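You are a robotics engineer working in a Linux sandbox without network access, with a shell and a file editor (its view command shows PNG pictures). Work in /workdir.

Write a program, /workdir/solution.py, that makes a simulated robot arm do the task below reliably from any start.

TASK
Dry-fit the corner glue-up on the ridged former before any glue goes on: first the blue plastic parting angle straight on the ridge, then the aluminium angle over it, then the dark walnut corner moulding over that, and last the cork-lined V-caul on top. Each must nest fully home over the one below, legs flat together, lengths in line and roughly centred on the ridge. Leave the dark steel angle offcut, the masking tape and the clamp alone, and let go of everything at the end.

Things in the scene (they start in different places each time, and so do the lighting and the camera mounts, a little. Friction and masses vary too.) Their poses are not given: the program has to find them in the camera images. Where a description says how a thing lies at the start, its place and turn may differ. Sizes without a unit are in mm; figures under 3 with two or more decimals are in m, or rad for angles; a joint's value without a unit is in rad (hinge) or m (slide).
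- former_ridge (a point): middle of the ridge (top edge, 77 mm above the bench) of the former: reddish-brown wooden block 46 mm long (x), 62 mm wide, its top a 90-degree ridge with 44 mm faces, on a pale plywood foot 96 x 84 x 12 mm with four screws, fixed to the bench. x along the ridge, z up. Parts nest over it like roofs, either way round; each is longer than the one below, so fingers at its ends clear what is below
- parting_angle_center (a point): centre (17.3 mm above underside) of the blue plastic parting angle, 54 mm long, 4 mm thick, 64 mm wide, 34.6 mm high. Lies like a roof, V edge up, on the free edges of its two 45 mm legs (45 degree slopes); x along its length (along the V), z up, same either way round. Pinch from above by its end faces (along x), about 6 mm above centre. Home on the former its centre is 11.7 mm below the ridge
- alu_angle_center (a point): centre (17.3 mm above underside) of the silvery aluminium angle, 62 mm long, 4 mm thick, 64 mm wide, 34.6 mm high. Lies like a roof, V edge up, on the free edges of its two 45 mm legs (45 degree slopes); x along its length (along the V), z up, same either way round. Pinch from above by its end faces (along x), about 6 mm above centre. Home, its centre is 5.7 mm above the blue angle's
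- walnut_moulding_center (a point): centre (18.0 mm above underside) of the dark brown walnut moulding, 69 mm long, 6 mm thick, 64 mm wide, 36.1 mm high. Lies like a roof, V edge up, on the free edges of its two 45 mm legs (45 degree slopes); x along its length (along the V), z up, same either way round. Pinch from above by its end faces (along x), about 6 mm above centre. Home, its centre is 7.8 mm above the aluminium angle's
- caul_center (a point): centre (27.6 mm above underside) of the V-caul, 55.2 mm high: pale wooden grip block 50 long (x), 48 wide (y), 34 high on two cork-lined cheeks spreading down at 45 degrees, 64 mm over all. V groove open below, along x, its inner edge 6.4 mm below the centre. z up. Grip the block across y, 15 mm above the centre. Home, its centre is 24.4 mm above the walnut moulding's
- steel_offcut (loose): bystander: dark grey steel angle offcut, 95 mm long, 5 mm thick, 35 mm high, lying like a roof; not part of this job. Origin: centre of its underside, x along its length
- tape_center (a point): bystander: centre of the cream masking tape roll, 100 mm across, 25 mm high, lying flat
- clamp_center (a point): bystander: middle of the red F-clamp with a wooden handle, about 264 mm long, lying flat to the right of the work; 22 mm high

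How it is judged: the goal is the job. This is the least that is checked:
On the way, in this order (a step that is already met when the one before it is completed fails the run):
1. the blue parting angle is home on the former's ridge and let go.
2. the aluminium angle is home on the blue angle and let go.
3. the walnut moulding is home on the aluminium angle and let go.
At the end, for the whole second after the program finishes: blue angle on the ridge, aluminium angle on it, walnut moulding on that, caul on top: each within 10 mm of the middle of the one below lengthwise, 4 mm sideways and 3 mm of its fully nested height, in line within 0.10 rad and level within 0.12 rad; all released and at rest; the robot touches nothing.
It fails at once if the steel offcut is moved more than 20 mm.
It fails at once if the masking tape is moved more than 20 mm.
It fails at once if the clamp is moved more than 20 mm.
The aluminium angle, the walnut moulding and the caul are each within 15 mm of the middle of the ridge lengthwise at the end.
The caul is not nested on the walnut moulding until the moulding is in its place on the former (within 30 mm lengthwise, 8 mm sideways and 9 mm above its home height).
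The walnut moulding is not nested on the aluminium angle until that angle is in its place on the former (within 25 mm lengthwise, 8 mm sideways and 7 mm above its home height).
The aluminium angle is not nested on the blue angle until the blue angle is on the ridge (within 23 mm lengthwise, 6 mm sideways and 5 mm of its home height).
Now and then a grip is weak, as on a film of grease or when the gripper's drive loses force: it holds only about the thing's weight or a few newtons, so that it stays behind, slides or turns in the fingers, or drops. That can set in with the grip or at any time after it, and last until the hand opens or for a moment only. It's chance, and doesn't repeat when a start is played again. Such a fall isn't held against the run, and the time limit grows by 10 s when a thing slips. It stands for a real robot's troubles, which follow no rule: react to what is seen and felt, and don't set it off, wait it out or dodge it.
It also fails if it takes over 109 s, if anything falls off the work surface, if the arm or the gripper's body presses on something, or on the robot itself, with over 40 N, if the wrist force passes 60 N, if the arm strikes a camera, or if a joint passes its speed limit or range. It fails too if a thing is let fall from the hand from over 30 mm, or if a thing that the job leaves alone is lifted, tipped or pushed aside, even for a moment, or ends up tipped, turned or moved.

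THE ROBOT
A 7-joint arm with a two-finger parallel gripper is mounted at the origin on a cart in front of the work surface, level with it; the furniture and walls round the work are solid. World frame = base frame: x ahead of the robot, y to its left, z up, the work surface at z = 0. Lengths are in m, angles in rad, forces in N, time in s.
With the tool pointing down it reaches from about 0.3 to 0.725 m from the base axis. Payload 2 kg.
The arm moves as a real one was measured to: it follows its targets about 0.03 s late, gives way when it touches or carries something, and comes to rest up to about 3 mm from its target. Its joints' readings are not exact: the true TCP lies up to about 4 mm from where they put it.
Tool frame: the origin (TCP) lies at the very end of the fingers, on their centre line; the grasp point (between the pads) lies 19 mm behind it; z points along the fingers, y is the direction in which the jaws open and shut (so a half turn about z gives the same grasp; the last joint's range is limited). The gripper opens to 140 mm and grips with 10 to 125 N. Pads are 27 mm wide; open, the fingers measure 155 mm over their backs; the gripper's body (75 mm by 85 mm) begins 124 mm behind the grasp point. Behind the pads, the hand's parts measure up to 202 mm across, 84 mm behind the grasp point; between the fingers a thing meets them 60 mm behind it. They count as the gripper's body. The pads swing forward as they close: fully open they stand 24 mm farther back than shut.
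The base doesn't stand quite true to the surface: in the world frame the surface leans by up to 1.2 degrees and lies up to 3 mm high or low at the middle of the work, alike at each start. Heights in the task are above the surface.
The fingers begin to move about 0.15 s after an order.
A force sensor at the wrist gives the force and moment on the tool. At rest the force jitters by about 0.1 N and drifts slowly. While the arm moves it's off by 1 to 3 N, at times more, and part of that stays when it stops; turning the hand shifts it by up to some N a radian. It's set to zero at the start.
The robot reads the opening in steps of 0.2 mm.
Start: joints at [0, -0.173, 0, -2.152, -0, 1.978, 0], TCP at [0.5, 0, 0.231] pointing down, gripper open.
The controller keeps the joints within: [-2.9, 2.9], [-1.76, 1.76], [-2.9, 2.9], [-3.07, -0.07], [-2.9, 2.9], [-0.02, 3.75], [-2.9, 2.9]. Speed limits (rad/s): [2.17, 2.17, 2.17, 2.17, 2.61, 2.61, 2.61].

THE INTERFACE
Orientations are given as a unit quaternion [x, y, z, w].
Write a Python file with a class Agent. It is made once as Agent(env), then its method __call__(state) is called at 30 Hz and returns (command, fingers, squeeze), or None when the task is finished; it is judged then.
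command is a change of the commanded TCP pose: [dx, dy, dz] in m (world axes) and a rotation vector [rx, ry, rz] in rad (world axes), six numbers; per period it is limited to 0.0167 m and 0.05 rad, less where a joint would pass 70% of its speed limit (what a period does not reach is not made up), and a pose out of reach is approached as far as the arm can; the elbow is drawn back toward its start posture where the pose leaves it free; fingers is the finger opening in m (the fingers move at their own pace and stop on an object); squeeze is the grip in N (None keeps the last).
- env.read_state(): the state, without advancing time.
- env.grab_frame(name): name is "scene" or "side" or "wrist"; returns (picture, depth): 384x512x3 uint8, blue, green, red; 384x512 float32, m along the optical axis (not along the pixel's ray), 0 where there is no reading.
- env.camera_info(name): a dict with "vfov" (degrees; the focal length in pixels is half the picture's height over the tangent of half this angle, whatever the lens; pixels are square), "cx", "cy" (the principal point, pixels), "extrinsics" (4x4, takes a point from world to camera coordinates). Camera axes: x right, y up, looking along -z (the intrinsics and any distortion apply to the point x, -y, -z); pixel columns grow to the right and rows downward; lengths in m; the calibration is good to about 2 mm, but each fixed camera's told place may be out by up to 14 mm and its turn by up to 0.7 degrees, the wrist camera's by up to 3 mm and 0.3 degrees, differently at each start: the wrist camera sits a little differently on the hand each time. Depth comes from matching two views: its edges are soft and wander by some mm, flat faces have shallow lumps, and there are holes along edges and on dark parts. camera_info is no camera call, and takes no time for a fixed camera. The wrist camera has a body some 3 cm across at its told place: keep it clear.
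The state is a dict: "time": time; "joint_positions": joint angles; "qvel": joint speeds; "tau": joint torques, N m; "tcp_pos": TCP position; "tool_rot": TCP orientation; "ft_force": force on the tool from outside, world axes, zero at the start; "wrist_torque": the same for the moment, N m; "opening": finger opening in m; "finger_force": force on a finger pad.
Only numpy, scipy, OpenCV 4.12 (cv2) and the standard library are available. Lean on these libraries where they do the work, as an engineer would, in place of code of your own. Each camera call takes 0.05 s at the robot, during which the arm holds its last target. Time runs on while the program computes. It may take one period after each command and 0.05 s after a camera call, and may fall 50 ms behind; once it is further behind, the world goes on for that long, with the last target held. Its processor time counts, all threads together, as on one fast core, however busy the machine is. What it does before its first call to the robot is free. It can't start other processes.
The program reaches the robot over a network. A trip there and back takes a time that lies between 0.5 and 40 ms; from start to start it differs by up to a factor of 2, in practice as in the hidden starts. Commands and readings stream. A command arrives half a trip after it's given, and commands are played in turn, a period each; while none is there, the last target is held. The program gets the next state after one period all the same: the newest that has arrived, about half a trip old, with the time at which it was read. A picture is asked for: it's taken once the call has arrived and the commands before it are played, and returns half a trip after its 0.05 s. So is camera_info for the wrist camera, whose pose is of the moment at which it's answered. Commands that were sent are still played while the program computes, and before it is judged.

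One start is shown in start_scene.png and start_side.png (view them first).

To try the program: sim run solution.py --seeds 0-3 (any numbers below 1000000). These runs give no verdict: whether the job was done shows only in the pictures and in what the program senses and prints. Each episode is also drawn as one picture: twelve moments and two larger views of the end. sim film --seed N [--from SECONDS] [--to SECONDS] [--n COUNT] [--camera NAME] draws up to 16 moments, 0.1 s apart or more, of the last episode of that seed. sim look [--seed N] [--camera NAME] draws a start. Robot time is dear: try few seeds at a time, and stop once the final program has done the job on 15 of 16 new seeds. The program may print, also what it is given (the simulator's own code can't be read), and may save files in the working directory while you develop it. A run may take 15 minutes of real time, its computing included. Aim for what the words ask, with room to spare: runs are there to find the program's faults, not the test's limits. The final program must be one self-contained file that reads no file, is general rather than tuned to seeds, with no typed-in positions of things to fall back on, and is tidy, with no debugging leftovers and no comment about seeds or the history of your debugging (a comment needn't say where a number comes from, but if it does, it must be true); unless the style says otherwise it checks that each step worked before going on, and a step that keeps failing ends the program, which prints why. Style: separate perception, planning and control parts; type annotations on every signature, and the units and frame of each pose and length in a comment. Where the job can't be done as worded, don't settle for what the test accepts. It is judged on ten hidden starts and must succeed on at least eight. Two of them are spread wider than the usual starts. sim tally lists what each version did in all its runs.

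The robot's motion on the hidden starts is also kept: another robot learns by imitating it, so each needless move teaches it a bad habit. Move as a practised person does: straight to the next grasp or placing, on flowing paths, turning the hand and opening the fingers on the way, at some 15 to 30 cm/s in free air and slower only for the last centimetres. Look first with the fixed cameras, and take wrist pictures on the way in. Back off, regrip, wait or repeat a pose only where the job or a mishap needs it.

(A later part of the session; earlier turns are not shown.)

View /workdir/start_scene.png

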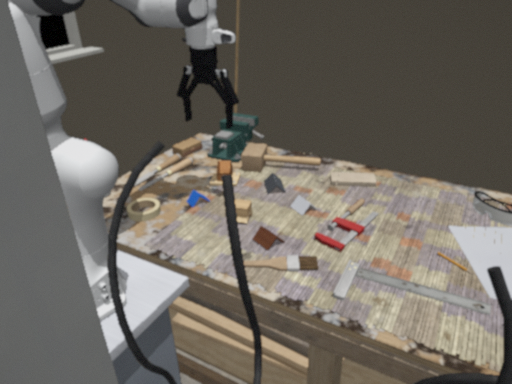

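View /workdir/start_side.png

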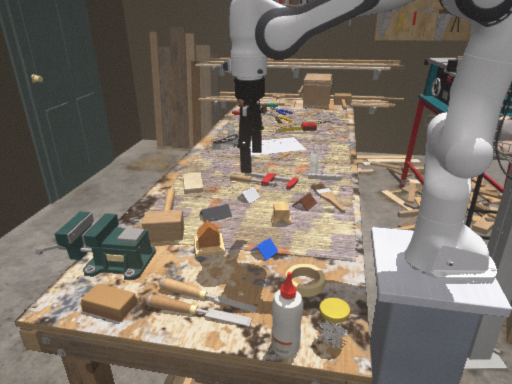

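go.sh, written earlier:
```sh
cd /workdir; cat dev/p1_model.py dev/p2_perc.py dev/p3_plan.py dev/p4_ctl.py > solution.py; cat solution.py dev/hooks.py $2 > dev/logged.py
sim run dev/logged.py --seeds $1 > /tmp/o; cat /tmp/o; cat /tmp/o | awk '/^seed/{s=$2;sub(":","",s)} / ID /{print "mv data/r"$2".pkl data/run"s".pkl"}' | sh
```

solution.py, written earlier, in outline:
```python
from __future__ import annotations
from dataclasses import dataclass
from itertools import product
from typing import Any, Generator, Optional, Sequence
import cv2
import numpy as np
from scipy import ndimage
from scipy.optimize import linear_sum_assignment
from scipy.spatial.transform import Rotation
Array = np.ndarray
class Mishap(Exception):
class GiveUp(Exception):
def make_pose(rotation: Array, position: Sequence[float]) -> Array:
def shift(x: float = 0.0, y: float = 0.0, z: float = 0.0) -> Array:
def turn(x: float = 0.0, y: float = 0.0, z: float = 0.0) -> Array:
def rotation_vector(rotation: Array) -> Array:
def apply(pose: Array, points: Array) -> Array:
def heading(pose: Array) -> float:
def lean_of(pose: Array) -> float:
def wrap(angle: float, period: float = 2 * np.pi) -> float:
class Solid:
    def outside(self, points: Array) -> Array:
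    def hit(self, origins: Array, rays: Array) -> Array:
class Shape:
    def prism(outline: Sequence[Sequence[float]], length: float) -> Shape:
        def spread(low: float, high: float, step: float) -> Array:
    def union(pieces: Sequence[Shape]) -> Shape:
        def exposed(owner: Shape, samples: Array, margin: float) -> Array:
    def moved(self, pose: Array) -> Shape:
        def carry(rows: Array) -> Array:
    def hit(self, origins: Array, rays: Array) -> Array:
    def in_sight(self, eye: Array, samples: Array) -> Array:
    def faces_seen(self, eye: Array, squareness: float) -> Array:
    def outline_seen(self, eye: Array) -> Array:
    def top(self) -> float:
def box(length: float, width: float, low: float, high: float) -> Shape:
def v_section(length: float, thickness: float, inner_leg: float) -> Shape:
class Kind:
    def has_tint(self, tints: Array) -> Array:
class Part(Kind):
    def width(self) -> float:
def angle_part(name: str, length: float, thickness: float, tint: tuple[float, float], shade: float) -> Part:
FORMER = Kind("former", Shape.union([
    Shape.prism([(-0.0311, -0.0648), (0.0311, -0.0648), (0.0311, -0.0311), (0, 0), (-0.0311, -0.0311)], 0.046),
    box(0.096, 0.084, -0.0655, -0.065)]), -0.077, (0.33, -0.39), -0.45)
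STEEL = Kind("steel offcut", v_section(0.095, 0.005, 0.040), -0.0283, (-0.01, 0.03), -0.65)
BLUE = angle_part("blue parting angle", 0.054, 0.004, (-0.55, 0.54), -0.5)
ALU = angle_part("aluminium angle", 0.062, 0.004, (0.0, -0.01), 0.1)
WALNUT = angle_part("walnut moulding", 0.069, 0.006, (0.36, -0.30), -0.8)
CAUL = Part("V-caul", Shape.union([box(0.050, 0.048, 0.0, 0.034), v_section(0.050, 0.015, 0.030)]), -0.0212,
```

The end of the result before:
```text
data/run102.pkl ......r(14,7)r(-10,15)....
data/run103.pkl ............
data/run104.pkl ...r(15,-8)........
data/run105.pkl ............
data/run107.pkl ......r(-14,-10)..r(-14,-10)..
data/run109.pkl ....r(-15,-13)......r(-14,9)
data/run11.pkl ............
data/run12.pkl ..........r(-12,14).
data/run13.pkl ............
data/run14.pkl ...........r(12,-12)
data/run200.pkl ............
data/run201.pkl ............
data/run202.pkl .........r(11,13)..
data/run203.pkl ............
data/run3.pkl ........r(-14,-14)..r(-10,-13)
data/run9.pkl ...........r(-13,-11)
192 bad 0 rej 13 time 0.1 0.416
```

```bash
cd /workdir && sim run solution.py --seeds 201 && sim run solution.py --seeds 210-213
```

```text
seed 201: ran (22.37 s, 0.28 s of it while the program computed)
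  peaks (forces smoothed over 0.04 s; joint_speed as a share of its limit): {'wrist_N': 7.95, 'joint_speed': 0.59}
  printed:
    All four parts are nested on the former.
seed 201 drawn, picture: /workdir/pics/film_71_201.png
1 run
seed 210: ran (23.02 s, 0.3 s of it while the program computed)
  peaks (forces smoothed over 0.04 s; joint_speed as a share of its limit): {'wrist_N': 8.28, 'joint_speed': 0.58}
  printed:
    All four parts are nested on the former.
seed 211: ran (23.14 s, 0.3 s of it while the program computed)
  peaks (forces smoothed over 0.04 s; joint_speed as a share of its limit): {'wrist_N': 7.38, 'joint_speed': 0.6}
  printed:
    All four parts are nested on the former.
seed 212: ran (24.42 s, 0.28 s of it while the program computed)
  peaks (forces smoothed over 0.04 s; joint_speed as a share of its limit): {'wrist_N': 7.91, 'joint_speed': 0.78}
  printed:
    9.9 s, aluminium angle: the stack cannot be made out under it.
    All four parts are nested on the former.
seed 213: ran (24.12 s, 0.3 s of it while the program computed)
  peaks (forces smoothed over 0.04 s; joint_speed as a share of its limit): {'wrist_N': 7.76, 'joint_speed': 0.6}
  printed:
    All four parts are nested on the former.
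seed 210 drawn, picture: /workdir/pics/film_75_210.png
seed 211 drawn, picture: /workdir/pics/film_75_211.png
seed 212 drawn, picture: /workdir/pics/film_75_212.png
seed 213 drawn, picture: /workdir/pics/film_75_213.png
4 run
```

```bash
cd /workdir && sh dev/go.sh 212 | grep -v -e ID -e drawn; python3 dev/show.py 212 4 5 7 8 9 10
```

View /workdir/pics/a.png

```text
seed 212: ran (24.57 s, 0.4 s of it while the program computed)
  peaks (forces smoothed over 0.04 s; joint_speed as a share of its limit): {'wrist_N': 7.93, 'joint_speed': 0.78}
  printed:
      seat [-0.7 -0.7  0.4] [-1.9  0.7  6.9]
      placed 5.2 [ 0.5 -0.4  0.5] [-0.01   0.011 -0.   ]
      placed 9.9 [ 0.6 -0.4  0.9] [ 0.015  0.007 -0.003]
    10.0 s, aluminium angle: the stack cannot be made out under it.
      seat [ 0.1 -0.  -1.3] [-6.2  1.9 30.9]
      placed 11.8 [ 0.4 -0.5  0.7] [-0.005  0.015 -0.001]
      seat [-0.8 -0.4  0.7] [-3.1  0.8  5.9]
      placed 16.8 [ 0.2 -0.3  0.7] [-0.018  0.013 -0.001]
      seat [ 0.7 -0.5  1.3] [-0.5  0.5  5.3]
      placed 22.6 [ 0.8 -0.6  0.8] [0.006 0.03  0.007]
    All four parts are nested on the former.
1 run
4 [4.008, 4.008, 4.067] [0. 0. 0.] [-0.  -0.1  0.1]
     blue parting angle [1.   0.98 1.  ] [ 0.6692 -0.2367  0.1258] [-0.013 -0.016] -1.318 [-0.61  0.66]
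     former [0.17 0.99 0.97] [ 0.672  -0.2371  0.0746] [-0.013  0.001] -1.284 [ 0.06 -0.2 ]
     former [0.17 0.99 0.97] [ 0.672  -0.2371  0.0746] [-0.013  0.001] -1.284 [ 0.06 -0.2 ]
     former [0.17 0.99 0.97] [ 0.672  -0.2371  0.0745] [-0.013  0.001] -1.284 [ 0.06 -0.2 ]
     former [0.46 0.28 0.71] [ 0.6523 -0.242   0.0746] [-0.015  0.002] -1.317 [ 0.09 -0.19]
     former [0.33 0.45 0.78] [ 0.6608 -0.2402  0.0745] [-0.014 -0.   ] -1.29 [ 0.09 -0.2 ]
     former [0.33 0.45 0.76] [ 0.6609 -0.2401  0.0745] [-0.014  0.   ] -1.289 [ 0.09 -0.2 ]
     former [0.17 0.99 0.97] [ 0.672  -0.2371  0.0746] [-0.013  0.001] -1.284 [ 0.06 -0.2 ]
     former [0.17 0.99 0.97] [ 0.672  -0.2371  0.0746] [-0.013  0.001] -1.284 [ 0.06 -0.2 ]
     former [0.04 1.   0.92] [ 0.6864 -0.2329  0.0743] [-0.014  0.001] -1.29 [ 0.04 -0.19]
     former [0.04 1.   0.92] [ 0.6864 -0.2329  0.0743] [-0.014  0.001] -1.289 [ 0.04 -0.19]
     former [0.01 1.   0.83] [ 0.6945 -0.2299  0.0738] [-0.014  0.   ] -1.27 [ 0.04 -0.19]
5 [5.2, 5.2, 5.258] [0. 0. 0.] [ 0.1 -0.1 -1.5]
     blue parting angle [1. 1. 1.] [ 0.6714 -0.2379  0.0752] [-0.006  0.014] -1.289 [-0.62  0.67]
     stack [0.72 0.99 0.98] [ 0.6716 -0.2373  0.0747] [-0.014  0.001] -1.288 [ 0.07 -0.22]
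7 [9.217, 9.217, 9.275] [0. 0. 0.] [0.3 0.1 0.1]
     aluminium angle [1.   0.99 1.  ] [ 0.6687 -0.2419  0.131 ] [-0.01   0.012] -1.29 [-0.  0.]
     stack [0.12 1.   0.98] [ 0.6721 -0.2371  0.0745] [-0.014 -0.   ] -1.287 [ 0.08 -0.23]
     blue parting angle [0.04 0.78 0.85] [ 0.6705 -0.2399  0.0616] [-0.014 -0.   ] -1.289 [ 0.18 -0.02]
8 [9.975, 9.975, 10.033] [0. 0. 0.] [0.8 0.  1.2]
     blue parting angle [0.99 0.98 1.  ] [ 0.6721 -0.2372  0.0748] [-0.002 -0.012] -1.288 [-0.64  0.68]
     stack [0.64 0.96 0.97] [ 0.6723 -0.2365  0.074 ] [-0.013  0.   ] -1.286 [ 0.07 -0.22]
9 [10.733, 10.733, 10.792] [0. 0. 0.] [-1.1 -0.1  0.2]
     aluminium angle [0.98 0.99 1.  ] [ 0.6739 -0.2384  0.1296] [-0.012  0.009] -1.288 [-0.  0.]
     stack [0.21 1.   0.99] [ 0.6716 -0.237   0.075 ] [-0.014 -0.001] -1.287 [-0.01 -0.01]
     blue parting angle [0.17 0.75 0.96] [ 0.6689 -0.2384  0.0721] [-0.014 -0.001] -1.293 [-0.41  0.61]
10 [11.792, 11.792, 11.842] [0. 0. 0.] [ 0.1  0.  -0.3]
     aluminium angle [0.99 0.98 1.  ] [ 0.6714 -0.2381  0.081 ] [-0.001  0.011] -1.288 [-0.  0.]
     stack [0.64 1.   0.97] [ 0.6716 -0.2371  0.0746] [-0.014  0.002] -1.287 [ 0.09 -0.24]
```

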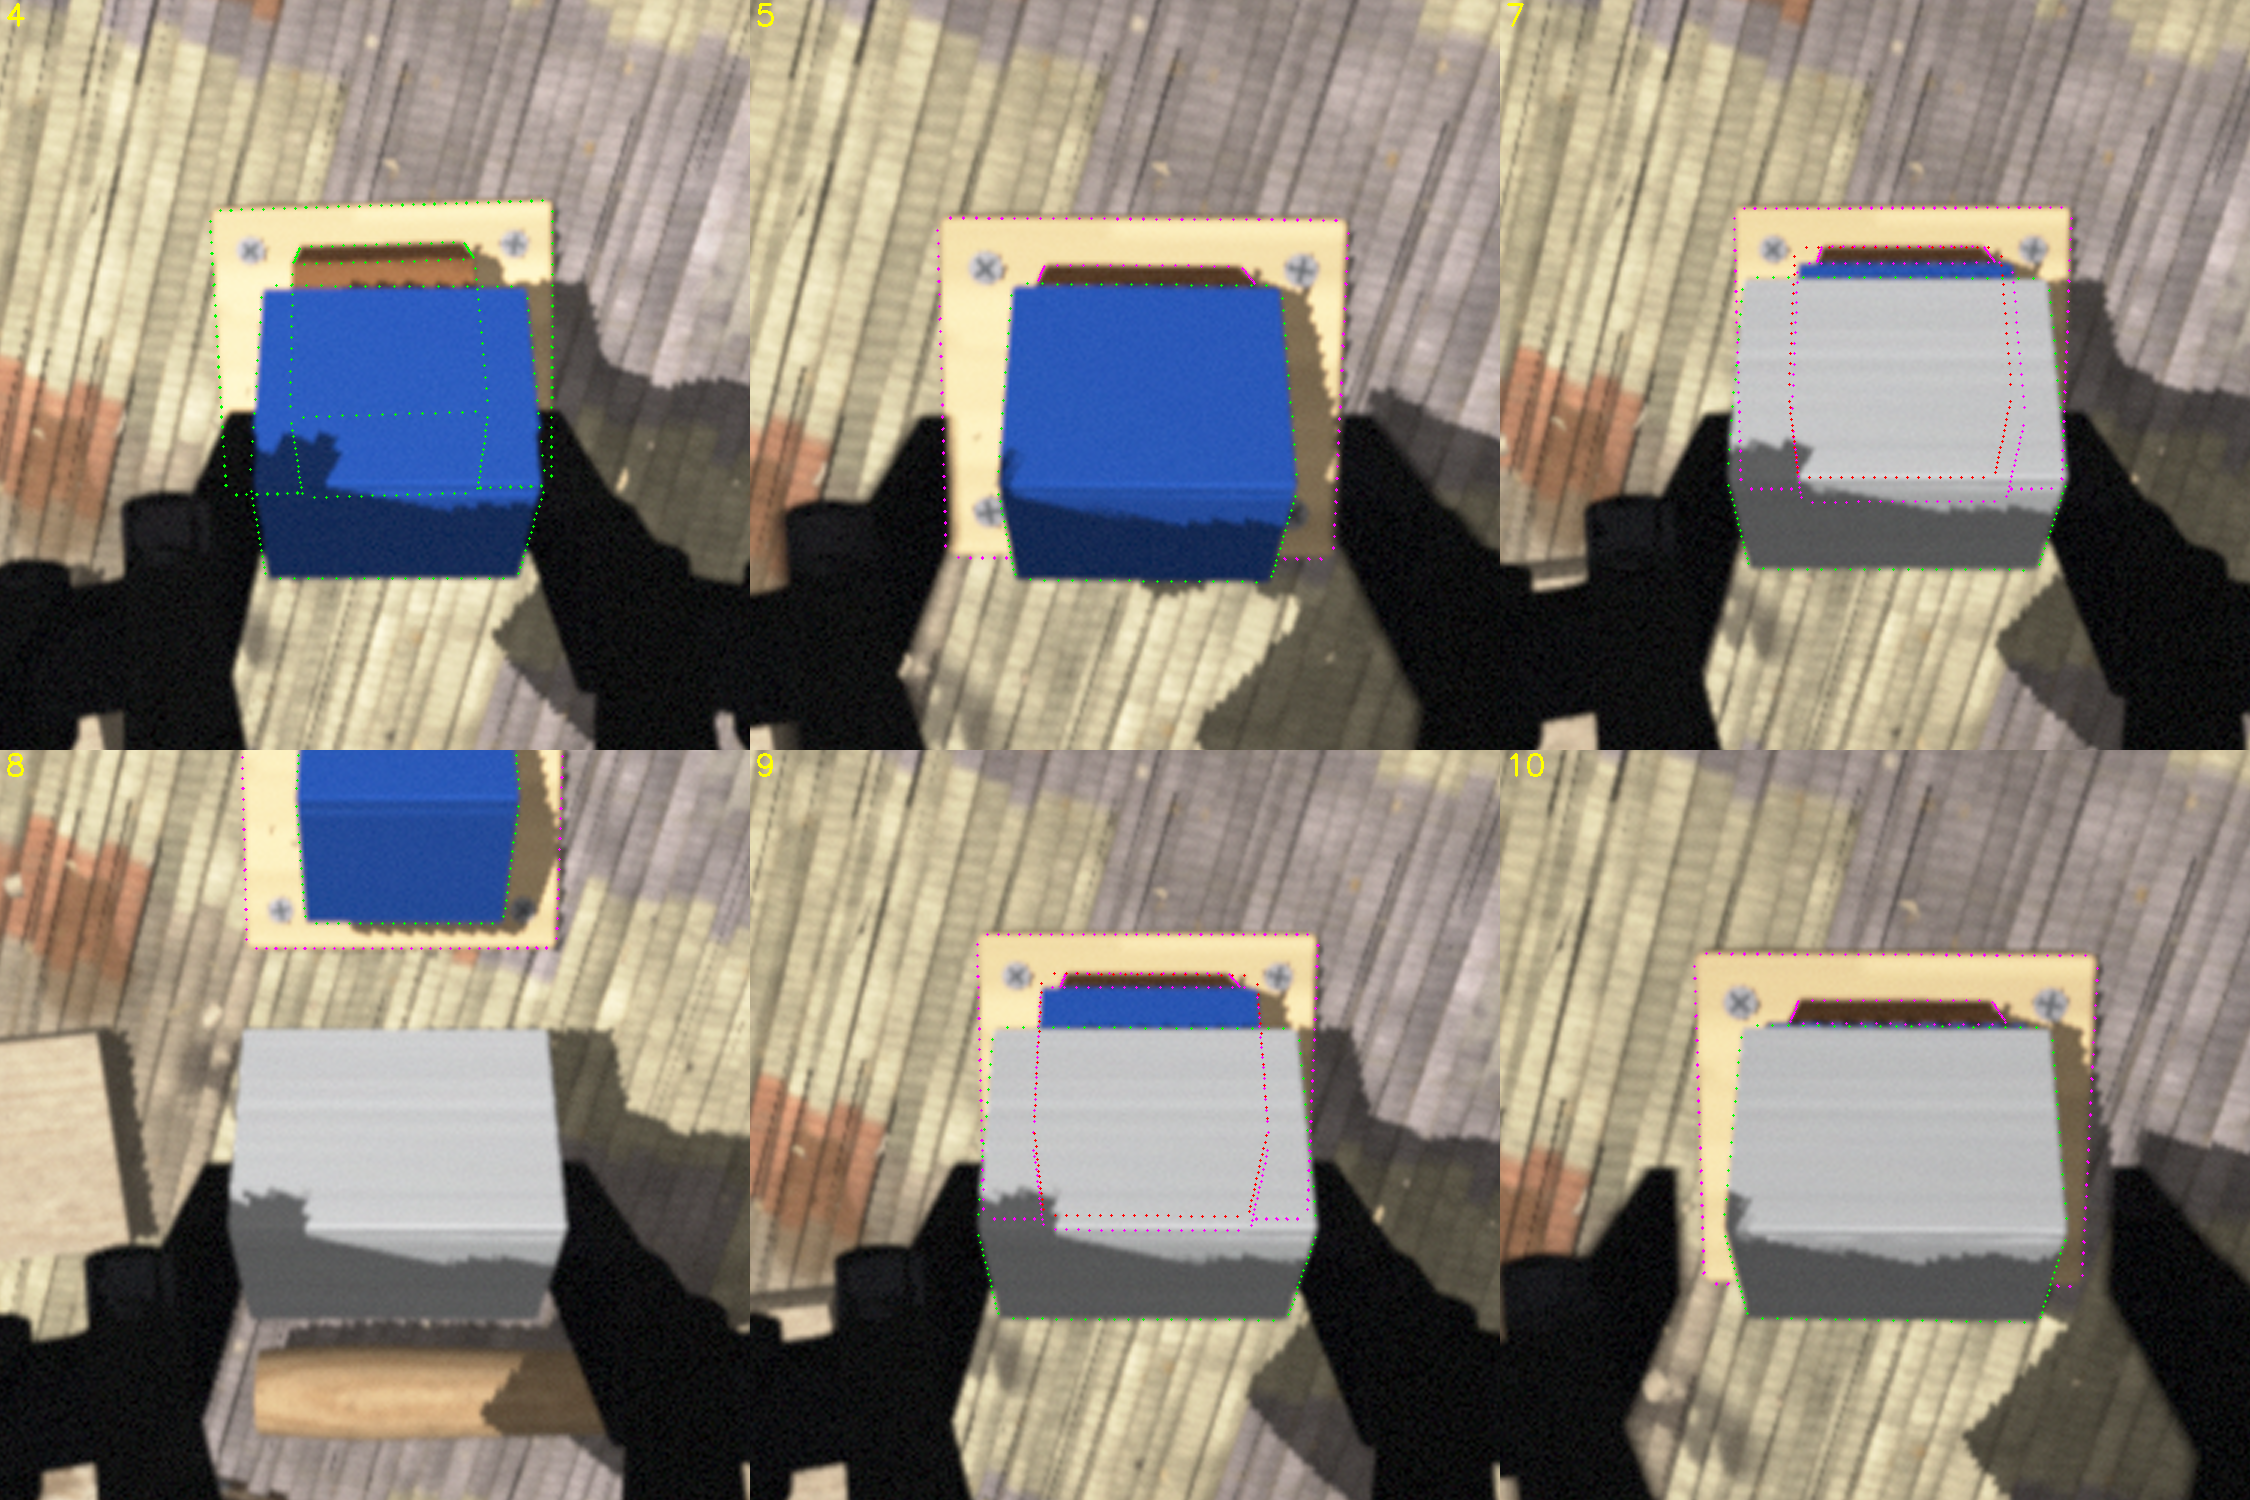

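```bash
cd /workdir && cat > dev/toptest.py <<'E'
import pickle,sys,glob
sys.path.insert(0,'.')
from solution import *
np.set_printoptions(suppress=True,precision=2,linewidth=200)
names=[p.name for p in STACK_ORDER]
def assess(F,shape,pose):
    eye=apply(np.linalg.inv(pose),F.view.pose[:3,3]); faces=shape.faces_seen(eye,0.2)
    face=F._face_terms(faces,pose,0.012)
    c,r=np.rint(F.view.project(face[0])[0]).astype(int).T
    return len(r)/len(faces),(np.abs(face[2])<.0025).sum()/max(len(r),1),np.median(face[2]) if len(r) else 0,tints_of(F.tones[r,c].sum(0)/max(len(r),1))
for fn in sorted(glob.glob('data/run*.pkl')):
    L=pickle.load(open(fn,'rb'))
    for i,p in enumerate(L['pics']):
        fs=[f for f in L['fits'] if f[0]==i]
        if p['dp'] is None or p['n']!='wrist' or p['st1']['finger_force']<20 or len(fs)<2 or len(fs[0])<10 or fs[0][1] not in names: continue
        k=names.index(fs[0][1]); st=[f for f in fs if f[1] in('stack','former')]
        if not st or fs[0][3][2,3]-st[0][3][2,3]<.04: continue
        base=max(st,key=lambda f:f[5]+f[6])[3]; F=Fitter(View(p['im'],p['dp'],p['info'])); out=f'{fn[8:-4]:>4} {i:2} k{k}'
        for j in (k-1,k):
            if not 0<=j<3: out+=' '*52; continue
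            z=sum(q.shape.top for q in STACK_ORDER[:j]); a=assess(F,STACK_ORDER[j].shape,base@shift(z=z))
            out+=f' | seen {a[0]:.2f} f {a[1]:.2f} gap {a[2]*1e3:5.1f} {str(a[3]):14} {int(STACK_ORDER[j].has_tint(a[3]))}'
        if k and fs[-1][1]==names[k-1]: out+=f'  free: seen {fs[-1][4]:.2f} f {fs[-1][5]:.2f} e {fs[-1][6]:.2f} {(np.linalg.inv(fs[-1][2])@fs[-1][3])[:3,3]*1e3}'
        print(out)
E
python3 dev/toptest.py
```

```text
   1  4 k0                                                     | seen 0.00 f 0.00 gap   0.0 [0. 0.]        0
   1  7 k1 | seen 0.06 f 1.00 gap   1.3 [-0.14  0.4 ]  1 | seen 0.05 f 0.54 gap  -2.5 [-0.12  0.35]  0
   1 13 k3 | seen 0.03 f 1.00 gap   0.2 [ 0.31 -0.3 ]  1                                                    
  10 11 k1 | seen 0.00 f 1.00 gap   1.5 [-0.67  0.59]  1 | seen 0.00 f 0.00 gap   0.0 [0. 0.]        1
  10 16 k2 | seen 0.06 f 1.00 gap   0.4 [-0.01 -0.01]  1 | seen 0.06 f 0.00 gap  -5.7 [ 0.   -0.02]  0
  10 21 k3 | seen 0.22 f 0.89 gap  -0.4 [ 0.38 -0.28]  1                                                    
 102  5 k0                                                     | seen 0.06 f 0.08 gap  -3.9 [ 0.26 -0.33]  0
 102  9 k1 | seen 0.06 f 1.00 gap   0.4 [-0.59  0.61]  1 | seen 0.05 f 0.00 gap  -4.1 [-0.37  0.45]  0  free: seen 0.06 f 1.00 e 1.00 [1.66 0.05 0.5 ]
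 102 26 k3 | seen 0.14 f 0.13 gap  -5.4 [-0.01  0.01]  0                                                    
 102 29 k2 | seen 0.03 f 1.00 gap  -0.5 [-0.03  0.02]  1 | seen 0.00 f 0.00 gap   0.0 [0. 0.]        0  free: seen 0.04 f 1.00 e 0.95 [ 5.84 -0.08 -0.51]
 102 32 k3 | seen 0.12 f 1.00 gap  -0.2 [ 0.35 -0.26]  1                                                      free: seen 0.11 f 1.00 e 1.00 [-0.25  0.21 -0.32]
 103  5 k0                                                     | seen 0.06 f 0.00 gap  -3.6 [ 0.25 -0.28]  0
 103 19 k2 | seen 0.00 f 0.00 gap   0.0 [0. 0.]        1 | seen 0.00 f 0.00 gap   0.0 [0. 0.]        0  free: seen 0.00 f 0.00 e 1.00 [-4.2   0.38 -1.46]
 103 23 k3 | seen 0.25 f 0.97 gap  -0.2 [ 0.23 -0.25]  1                                                      free: seen 0.25 f 0.99 e 1.00 [-0.77  0.03 -0.44]
 104  5 k0                                                     | seen 0.06 f 0.00 gap  -3.9 [ 0.27 -0.24]  0
 104 12 k1 | seen 0.06 f 1.00 gap   0.3 [-0.31  0.52]  1 | seen 0.05 f 0.08 gap  -4.1 [-0.26  0.45]  0  free: seen 0.06 f 1.00 e 1.00 [0.31 0.01 0.16]
 104 19 k2 | seen 0.08 f 1.00 gap   0.2 [-0.01  0.02]  1 | seen 0.05 f 0.00 gap  -6.0 [-0.  0.]      0  free: seen 0.06 f 1.00 e 1.00 [0.7  0.23 0.22]
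 104 26 k3 | seen 0.19 f 0.98 gap   0.1 [ 0.26 -0.24]  1                                                      free: seen 0.20 f 0.98 e 1.00 [-0.28 -0.2   0.12]
 105 19 k1 | seen 0.00 f 0.00 gap   0.0 [0. 0.]        0 | seen 0.00 f 0.00 gap   0.0 [0. 0.]        1  free: seen 0.11 f 0.46 e 0.88 [ 3.41  3.39 -7.37]
 105 26 k0                                                     | seen 0.03 f 0.00 gap  -3.9 [ 0.24 -0.33]  0
 105 29 k1 | seen 0.05 f 1.00 gap   0.7 [-0.59  0.64]  1 | seen 0.03 f 0.00 gap  -3.4 [-0.19  0.33]  0  free: seen 0.06 f 1.00 e 1.00 [-0.31  0.38  0.74]
 105 33 k2 | seen 0.06 f 1.00 gap   0.4 [-0.04  0.  ]  1 | seen 0.06 f 0.00 gap  -5.5 [-0.01 -0.04]  0  free: seen 0.06 f 1.00 e 1.00 [-0.39  0.57 -0.01]
 105 41 k3 | seen 0.19 f 0.93 gap  -0.3 [ 0.38 -0.3 ]  1                                                      free: seen 0.18 f 0.94 e 1.00 [ 0.32  0.15 -0.48]
 107  6 k0                                                     | seen 0.02 f 0.00 gap  -4.0 [ 0.32 -0.38]  0
 107 13 k1 | seen 0.06 f 1.00 gap   0.8 [-0.72  0.7 ]  1 | seen 0.06 f 0.07 gap  -3.4 [-0.54  0.61]  0  free: seen 0.07 f 1.00 e 1.00 [-0.32  0.55  0.9 ]
 107 20 k2 | seen 0.06 f 0.94 gap   0.6 [-0.01  0.01]  1 | seen 0.06 f 0.00 gap  -5.3 [-0.01 -0.01]  0  free: seen 0.10 f 1.00 e 0.96 [0.07 0.69 0.14]
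 107 27 k2 | seen 0.04 f 1.00 gap   0.4 [-0.01  0.01]  1 | seen 0.01 f 0.00 gap  -5.7 [ 0.01 -0.1 ]  0  free: seen 0.05 f 1.00 e 1.00 [-0.89  0.84  0.69]
 107 32 k3 | seen 0.12 f 1.00 gap   0.2 [ 0.42 -0.33]  1                                                      free: seen 0.16 f 1.00 e 1.00 [0.08 0.23 0.17]
 109 10 k0                                                     | seen 0.00 f 0.00 gap   0.0 [0. 0.]        0
 109 19 k2 | seen 0.13 f 1.00 gap   0.6 [-0.02  0.01]  1 | seen 0.11 f 0.00 gap  -5.6 [-0.01 -0.  ]  0  free: seen 0.14 f 1.00 e 1.00 [-0.11  0.48  0.42]
 109 23 k3 | seen 0.20 f 1.00 gap   0.3 [ 0.34 -0.28]  1                                                      free: seen 0.25 f 1.00 e 1.00 [0.65 0.16 0.14]
  11  8 k0                                                     | seen 0.05 f 0.00 gap  -3.6 [ 0.32 -0.39]  0
  11 15 k1 | seen 0.06 f 1.00 gap   0.4 [-0.66  0.68]  1 | seen 0.06 f 0.00 gap  -3.7 [-0.49  0.59]  0  free: seen 0.06 f 1.00 e 1.00 [-0.05  0.08  0.3 ]
  11 22 k2 | seen 0.06 f 1.00 gap   0.3 [-0. -0.]      1 | seen 0.06 f 0.00 gap  -6.0 [ 0.   -0.01]  0  free: seen 0.07 f 0.94 e 1.00 [0.42 0.32 0.07]
  11 29 k3 | seen 0.12 f 0.86 gap  -0.2 [ 0.35 -0.3 ]  1                                                      free: seen 0.09 f 1.00 e 0.93 [ 0.07 -0.99  0.05]
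  12  8 k0                                                     | seen 0.04 f 0.00 gap  -4.1 [ 0.31 -0.36]  0
  12 11 k1 | seen 0.06 f 1.00 gap   0.7 [-0.67  0.66]  1 | seen 0.06 f 0.07 gap  -3.5 [-0.42  0.52]  0  free: seen 0.14 f 0.60 e 0.88 [-0.29  3.88 -3.15]
  12 14 k2 | seen 0.06 f 1.00 gap   0.5 [-0.04  0.03]  1 | seen 0.05 f 0.00 gap  -5.6 [-0.03  0.01]  0  free: seen 0.06 f 1.00 e 1.00 [0.38 0.56 0.02]
  12 22 k3 | seen 0.14 f 0.97 gap  -0.1 [ 0.34 -0.31]  1                                                      free: seen 0.13 f 0.97 e 1.00 [-0.25 -0.45 -0.31]
  13  9 k0                                                     | seen 0.10 f 0.05 gap  -4.2 [ 0.26 -0.28]  0
  13 13 k1 | seen 0.14 f 1.00 gap   0.1 [-0.38  0.52]  1 | seen 0.14 f 0.03 gap  -3.6 [-0.27  0.44]  0  free: seen 0.14 f 1.00 e 1.00 [ 0.   -0.25  0.69]
  13 16 k2 | seen 0.10 f 1.00 gap   0.0 [-0.04 -0.  ]  1 | seen 0.05 f 0.00 gap  -5.5 [-0.03 -0.02]  0  free: seen 0.08 f 1.00 e 1.00 [ 0.11 -0.05  0.12]
  13 24 k3 | seen 0.19 f 1.00 gap   0.2 [ 0.31 -0.24]  1                                                      free: seen 0.18 f 1.00 e 1.00 [ 0.08 -0.45  0.3 ]
  14  4 k0                                                     | seen 0.05 f 0.20 gap  -3.0 [ 0.3  -0.27]  0
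  14 11 k1 | seen 0.04 f 1.00 gap   0.6 [-0.33  0.52]  1 | seen 0.01 f 0.00 gap  -3.1 [-0.32  0.52]  0  free: seen 0.04 f 1.00 e 1.00 [-0.64  0.5   0.8 ]
  14 18 k2 | seen 0.06 f 0.93 gap   0.6 [-0.01  0.01]  1 | seen 0.02 f 0.00 gap  -5.2 [-0.01  0.01]  0  free: seen 0.06 f 1.00 e 1.00 [0.23 0.44 0.5 ]
  14 22 k3 | seen 0.12 f 1.00 gap  -0.3 [ 0.26 -0.27]  1                                                      free: seen 0.16 f 1.00 e 1.00 [-0.24 -0.27 -0.21]
   2  4 k0                                                     | seen 0.00 f 0.00 gap   0.0 [0. 0.]        0
   2  7 k1 | seen 0.06 f 1.00 gap   0.6 [-0.66  0.71]  1 | seen 0.05 f 0.15 gap  -3.6 [-0.56  0.66]  0
   2 10 k2 | seen 0.06 f 1.00 gap   0.8 [-0.01  0.  ]  1 | seen 0.06 f 0.00 gap  -5.5 [-0.01 -0.01]  0
   2 13 k3 | seen 0.12 f 1.00 gap  -0.0 [ 0.39 -0.31]  1                                                    
 200  4 k0                                                     | seen 0.05 f 0.00 gap  -3.9 [ 0.31 -0.36]  0
 200  7 k1 | seen 0.07 f 1.00 gap   0.4 [-0.64  0.67]  1 | seen 0.08 f 0.00 gap  -3.8 [-0.52  0.6 ]  0  free: seen 0.17 f 0.72 e 0.92 [ 0.28  3.6  -3.24]
 200 10 k2 | seen 0.08 f 1.00 gap   0.3 [0.01 0.02]    1 | seen 0.06 f 0.00 gap  -5.6 [ 0.02 -0.  ]  0  free: seen 0.07 f 1.00 e 0.96 [0.39 0.25 0.06]
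 200 13 k3 | seen 0.10 f 0.93 gap   0.1 [ 0.43 -0.29]  1                                                      free: seen 0.06 f 0.94 e 1.00 [-0.07 -0.31 -0.18]
 201  4 k0                                                     | seen 0.00 f 0.00 gap   0.0 [0. 0.]        0
 201  7 k0                                                     | seen 0.06 f 0.00 gap  -3.2 [ 0.3  -0.34]  0
 201 10 k1 | seen 0.06 f 1.00 gap   0.8 [-0.69  0.68]  1 | seen 0.05 f 0.23 gap  -3.3 [-0.38  0.48]  0  free: seen 0.11 f 0.71 e 0.88 [-0.52 -3.56 -2.7 ]
 201 13 k2 | seen 0.06 f 1.00 gap   0.5 [-0.02  0.  ]  1 | seen 0.05 f 0.00 gap  -4.9 [-0.01 -0.  ]  0  free: seen 0.08 f 1.00 e 1.00 [-0.25 -0.58  0.55]
 201 16 k3 | seen 0.19 f 1.00 gap   0.2 [ 0.38 -0.31]  1                                                      free: seen 0.18 f 0.98 e 1.00 [-0.2   0.03  0.17]
 202  4 k0                                                     | seen 0.07 f 0.13 gap  -3.2 [ 0.3  -0.35]  0
 202  7 k1 | seen 0.03 f 1.00 gap   0.4 [-0.63  0.63]  1 | seen 0.02 f 0.20 gap  -3.4 [-0.3   0.43]  0  free: seen 0.05 f 1.00 e 1.00 [-0.24 -0.39  0.61]
 202 10 k2 | seen 0.04 f 1.00 gap   0.3 [-0.    0.03]  1 | seen 0.03 f 0.00 gap  -5.3 [-0.    0.04]  0  free: seen 0.04 f 1.00 e 1.00 [ 0.08 -0.4   0.24]
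 202 13 k3 | seen 0.14 f 1.00 gap  -0.0 [ 0.35 -0.26]  1                                                      free: seen 0.14 f 1.00 e 1.00 [-0.08 -0.16 -0.41]
 203  4 k0                                                     | seen 0.03 f 0.33 gap  -3.1 [ 0.3  -0.29]  0
 203  7 k1 | seen 0.06 f 1.00 gap   0.6 [-0.33  0.5 ]  1 | seen 0.06 f 0.07 gap  -3.6 [-0.25  0.41]  0  free: seen 0.06 f 1.00 e 1.00 [-0.05 -0.41  0.15]
 203 10 k2 | seen 0.06 f 1.00 gap   0.9 [0.02 0.01]    1 | seen 0.06 f 0.00 gap  -4.7 [ 0.03 -0.01]  0  free: seen 0.06 f 1.00 e 1.00 [ 0.2  -0.73  0.68]
 203 13 k3 | seen 0.19 f 1.00 gap   0.5 [ 0.28 -0.25]  1                                                      free: seen 0.19 f 1.00 e 1.00 [-0.35 -0.25  0.3 ]
 212  4 k0                                                     | seen 0.04 f 0.22 gap  -3.4 [ 0.32 -0.37]  0
 212 12 k2 | seen 0.06 f 1.00 gap   0.6 [-0.  0.]      1 | seen 0.03 f 0.00 gap  -5.2 [ 0.01 -0.02]  0  free: seen 0.06 f 1.00 e 1.00 [-0.38 -0.42  0.74]
 212 15 k3 | seen 0.06 f 1.00 gap   0.2 [ 0.41 -0.3 ]  1                                                      free: seen 0.07 f 0.95 e 1.00 [0.17 0.27 0.22]
   3  4 k0                                                     | seen 0.04 f 0.00 gap  -3.9 [ 0.25 -0.33]  0
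   3 11 k1 | seen 0.00 f 0.00 gap   0.0 [0. 0.]        0 | seen 0.00 f 0.00 gap   0.0 [0. 0.]        1  free: seen 0.00 f 0.00 e 1.00 [-0.63 -0.31 -0.03]
   3 14 k2 | seen 0.01 f 1.00 gap   0.1 [-0.03 -0.01]  1 | seen 0.00 f 0.00 gap   0.0 [0. 0.]        0  free: seen 0.01 f 1.00 e 1.00 [-0.23  0.18 -0.01]
   3 17 k3 | seen 0.19 f 0.98 gap  -0.3 [ 0.32 -0.24]  1                                                      free: seen 0.20 f 0.97 e 1.00 [ 0.24 -0.3  -0.14]
   4  6 k0                                                     | seen 0.10 f 0.29 gap  -2.8 [ 0.27 -0.33]  0
   4  9 k1 | seen 0.07 f 1.00 gap   0.9 [-0.34  0.53]  1 | seen 0.06 f 0.19 gap  -3.2 [-0.23  0.4 ]  0
   4 12 k2 | seen 0.10 f 1.00 gap   0.7 [0.02 0.02]    1 | seen 0.07 f 0.00 gap  -5.7 [ 0.03 -0.  ]  0
   4 15 k3 | seen 0.20 f 0.98 gap  -0.0 [ 0.3  -0.27]  1                                                    
   5  4 k0                                                     | seen 0.05 f 0.27 gap  -2.7 [ 0.32 -0.4 ]  0
   5  7 k1 | seen 0.12 f 1.00 gap   0.9 [-0.67  0.65]  1 | seen 0.11 f 0.15 gap  -3.5 [-0.47  0.54]  0
   5 10 k2 | seen 0.06 f 0.93 gap   1.0 [-0.03 -0.02]  1 | seen 0.06 f 0.00 gap  -5.8 [-0.02 -0.05]  0
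   5 13 k3 | seen 0.20 f 0.97 gap   0.0 [ 0.36 -0.31]  1                                                    
   6  4 k0                                                     | seen 0.00 f 0.00 gap   0.0 [0. 0.]        0
   6  7 k1 | seen 0.06 f 1.00 gap   1.1 [-0.67  0.69]  1 | seen 0.05 f 0.38 gap  -3.6 [-0.57  0.64]  0
   6 10 k2 | seen 0.01 f 1.00 gap   1.2 [-0.03  0.01]  1 | seen 0.01 f 0.00 gap -15.7 [ 0.03 -0.06]  0
   6 13 k3 | seen 0.12 f 1.00 gap   0.1 [ 0.36 -0.34]  1                                                    
   7  7 k1 | seen 0.06 f 1.00 gap   1.2 [-0.57  0.66]  1 | seen 0.06 f 0.14 gap  -3.2 [-0.33  0.49]  0
   7 10 k2 | seen 0.05 f 1.00 gap   0.9 [-0.02  0.01]  1 | seen 0.05 f 0.00 gap  -5.1 [ 0.01 -0.03]  0
   7 13 k3 | seen 0.20 f 1.00 gap   0.3 [ 0.38 -0.29]  1                                                    
   8  4 k0                                                     | seen 0.04 f 0.44 gap  -2.7 [ 0.35 -0.39]  0
   8  7 k1 | seen 0.06 f 0.92 gap   1.8 [-0.65  0.62]  1 | seen 0.05 f 0.23 gap  -2.8 [-0.44  0.52]  0
   8 10 k2 | seen 0.04 f 1.00 gap   1.4 [-0.01 -0.05]  1 | seen 0.02 f 0.00 gap  -5.4 [-0.01 -0.05]  0
   8 13 k3 | seen 0.18 f 0.94 gap  -0.1 [ 0.44 -0.31]  1                                                    
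   9  8 k0                                                     | seen 0.05 f 0.18 gap  -3.2 [ 0.25 -0.29]  0
   9 11 k1 | seen 0.00 f 1.00 gap   0.5 [-0.21  0.43]  1 | seen 0.00 f 1.00 gap  -0.3 [-0.2   0.46]  0  free: seen 0.07 f 0.62 e 0.90 [ 0.08  3.52 -5.02]
   9 13 k1 | seen 0.06 f 0.92 gap   0.7 [-0.16  0.39]  1 | seen 0.04 f 0.09 gap  -3.9 [-0.1   0.28]  0  free: seen 0.11 f 0.57 e 0.87 [ 3.16  3.81 -2.59]
   9 17 k2 | seen 0.06 f 1.00 gap   0.6 [ 0.01 -0.02]  1 | seen 0.03 f 0.00 gap  -4.8 [ 0.02 -0.03]  0  free: seen 0.06 f 1.00 e 1.00 [-1.93  0.32  0.5 ]
   9 24 k3 | seen 0.12 f 1.00 gap  -0.2 [ 0.25 -0.25]  1                                                      free: seen 0.13 f 1.00 e 1.00 [ 0.04  0.26 -0.07]
```

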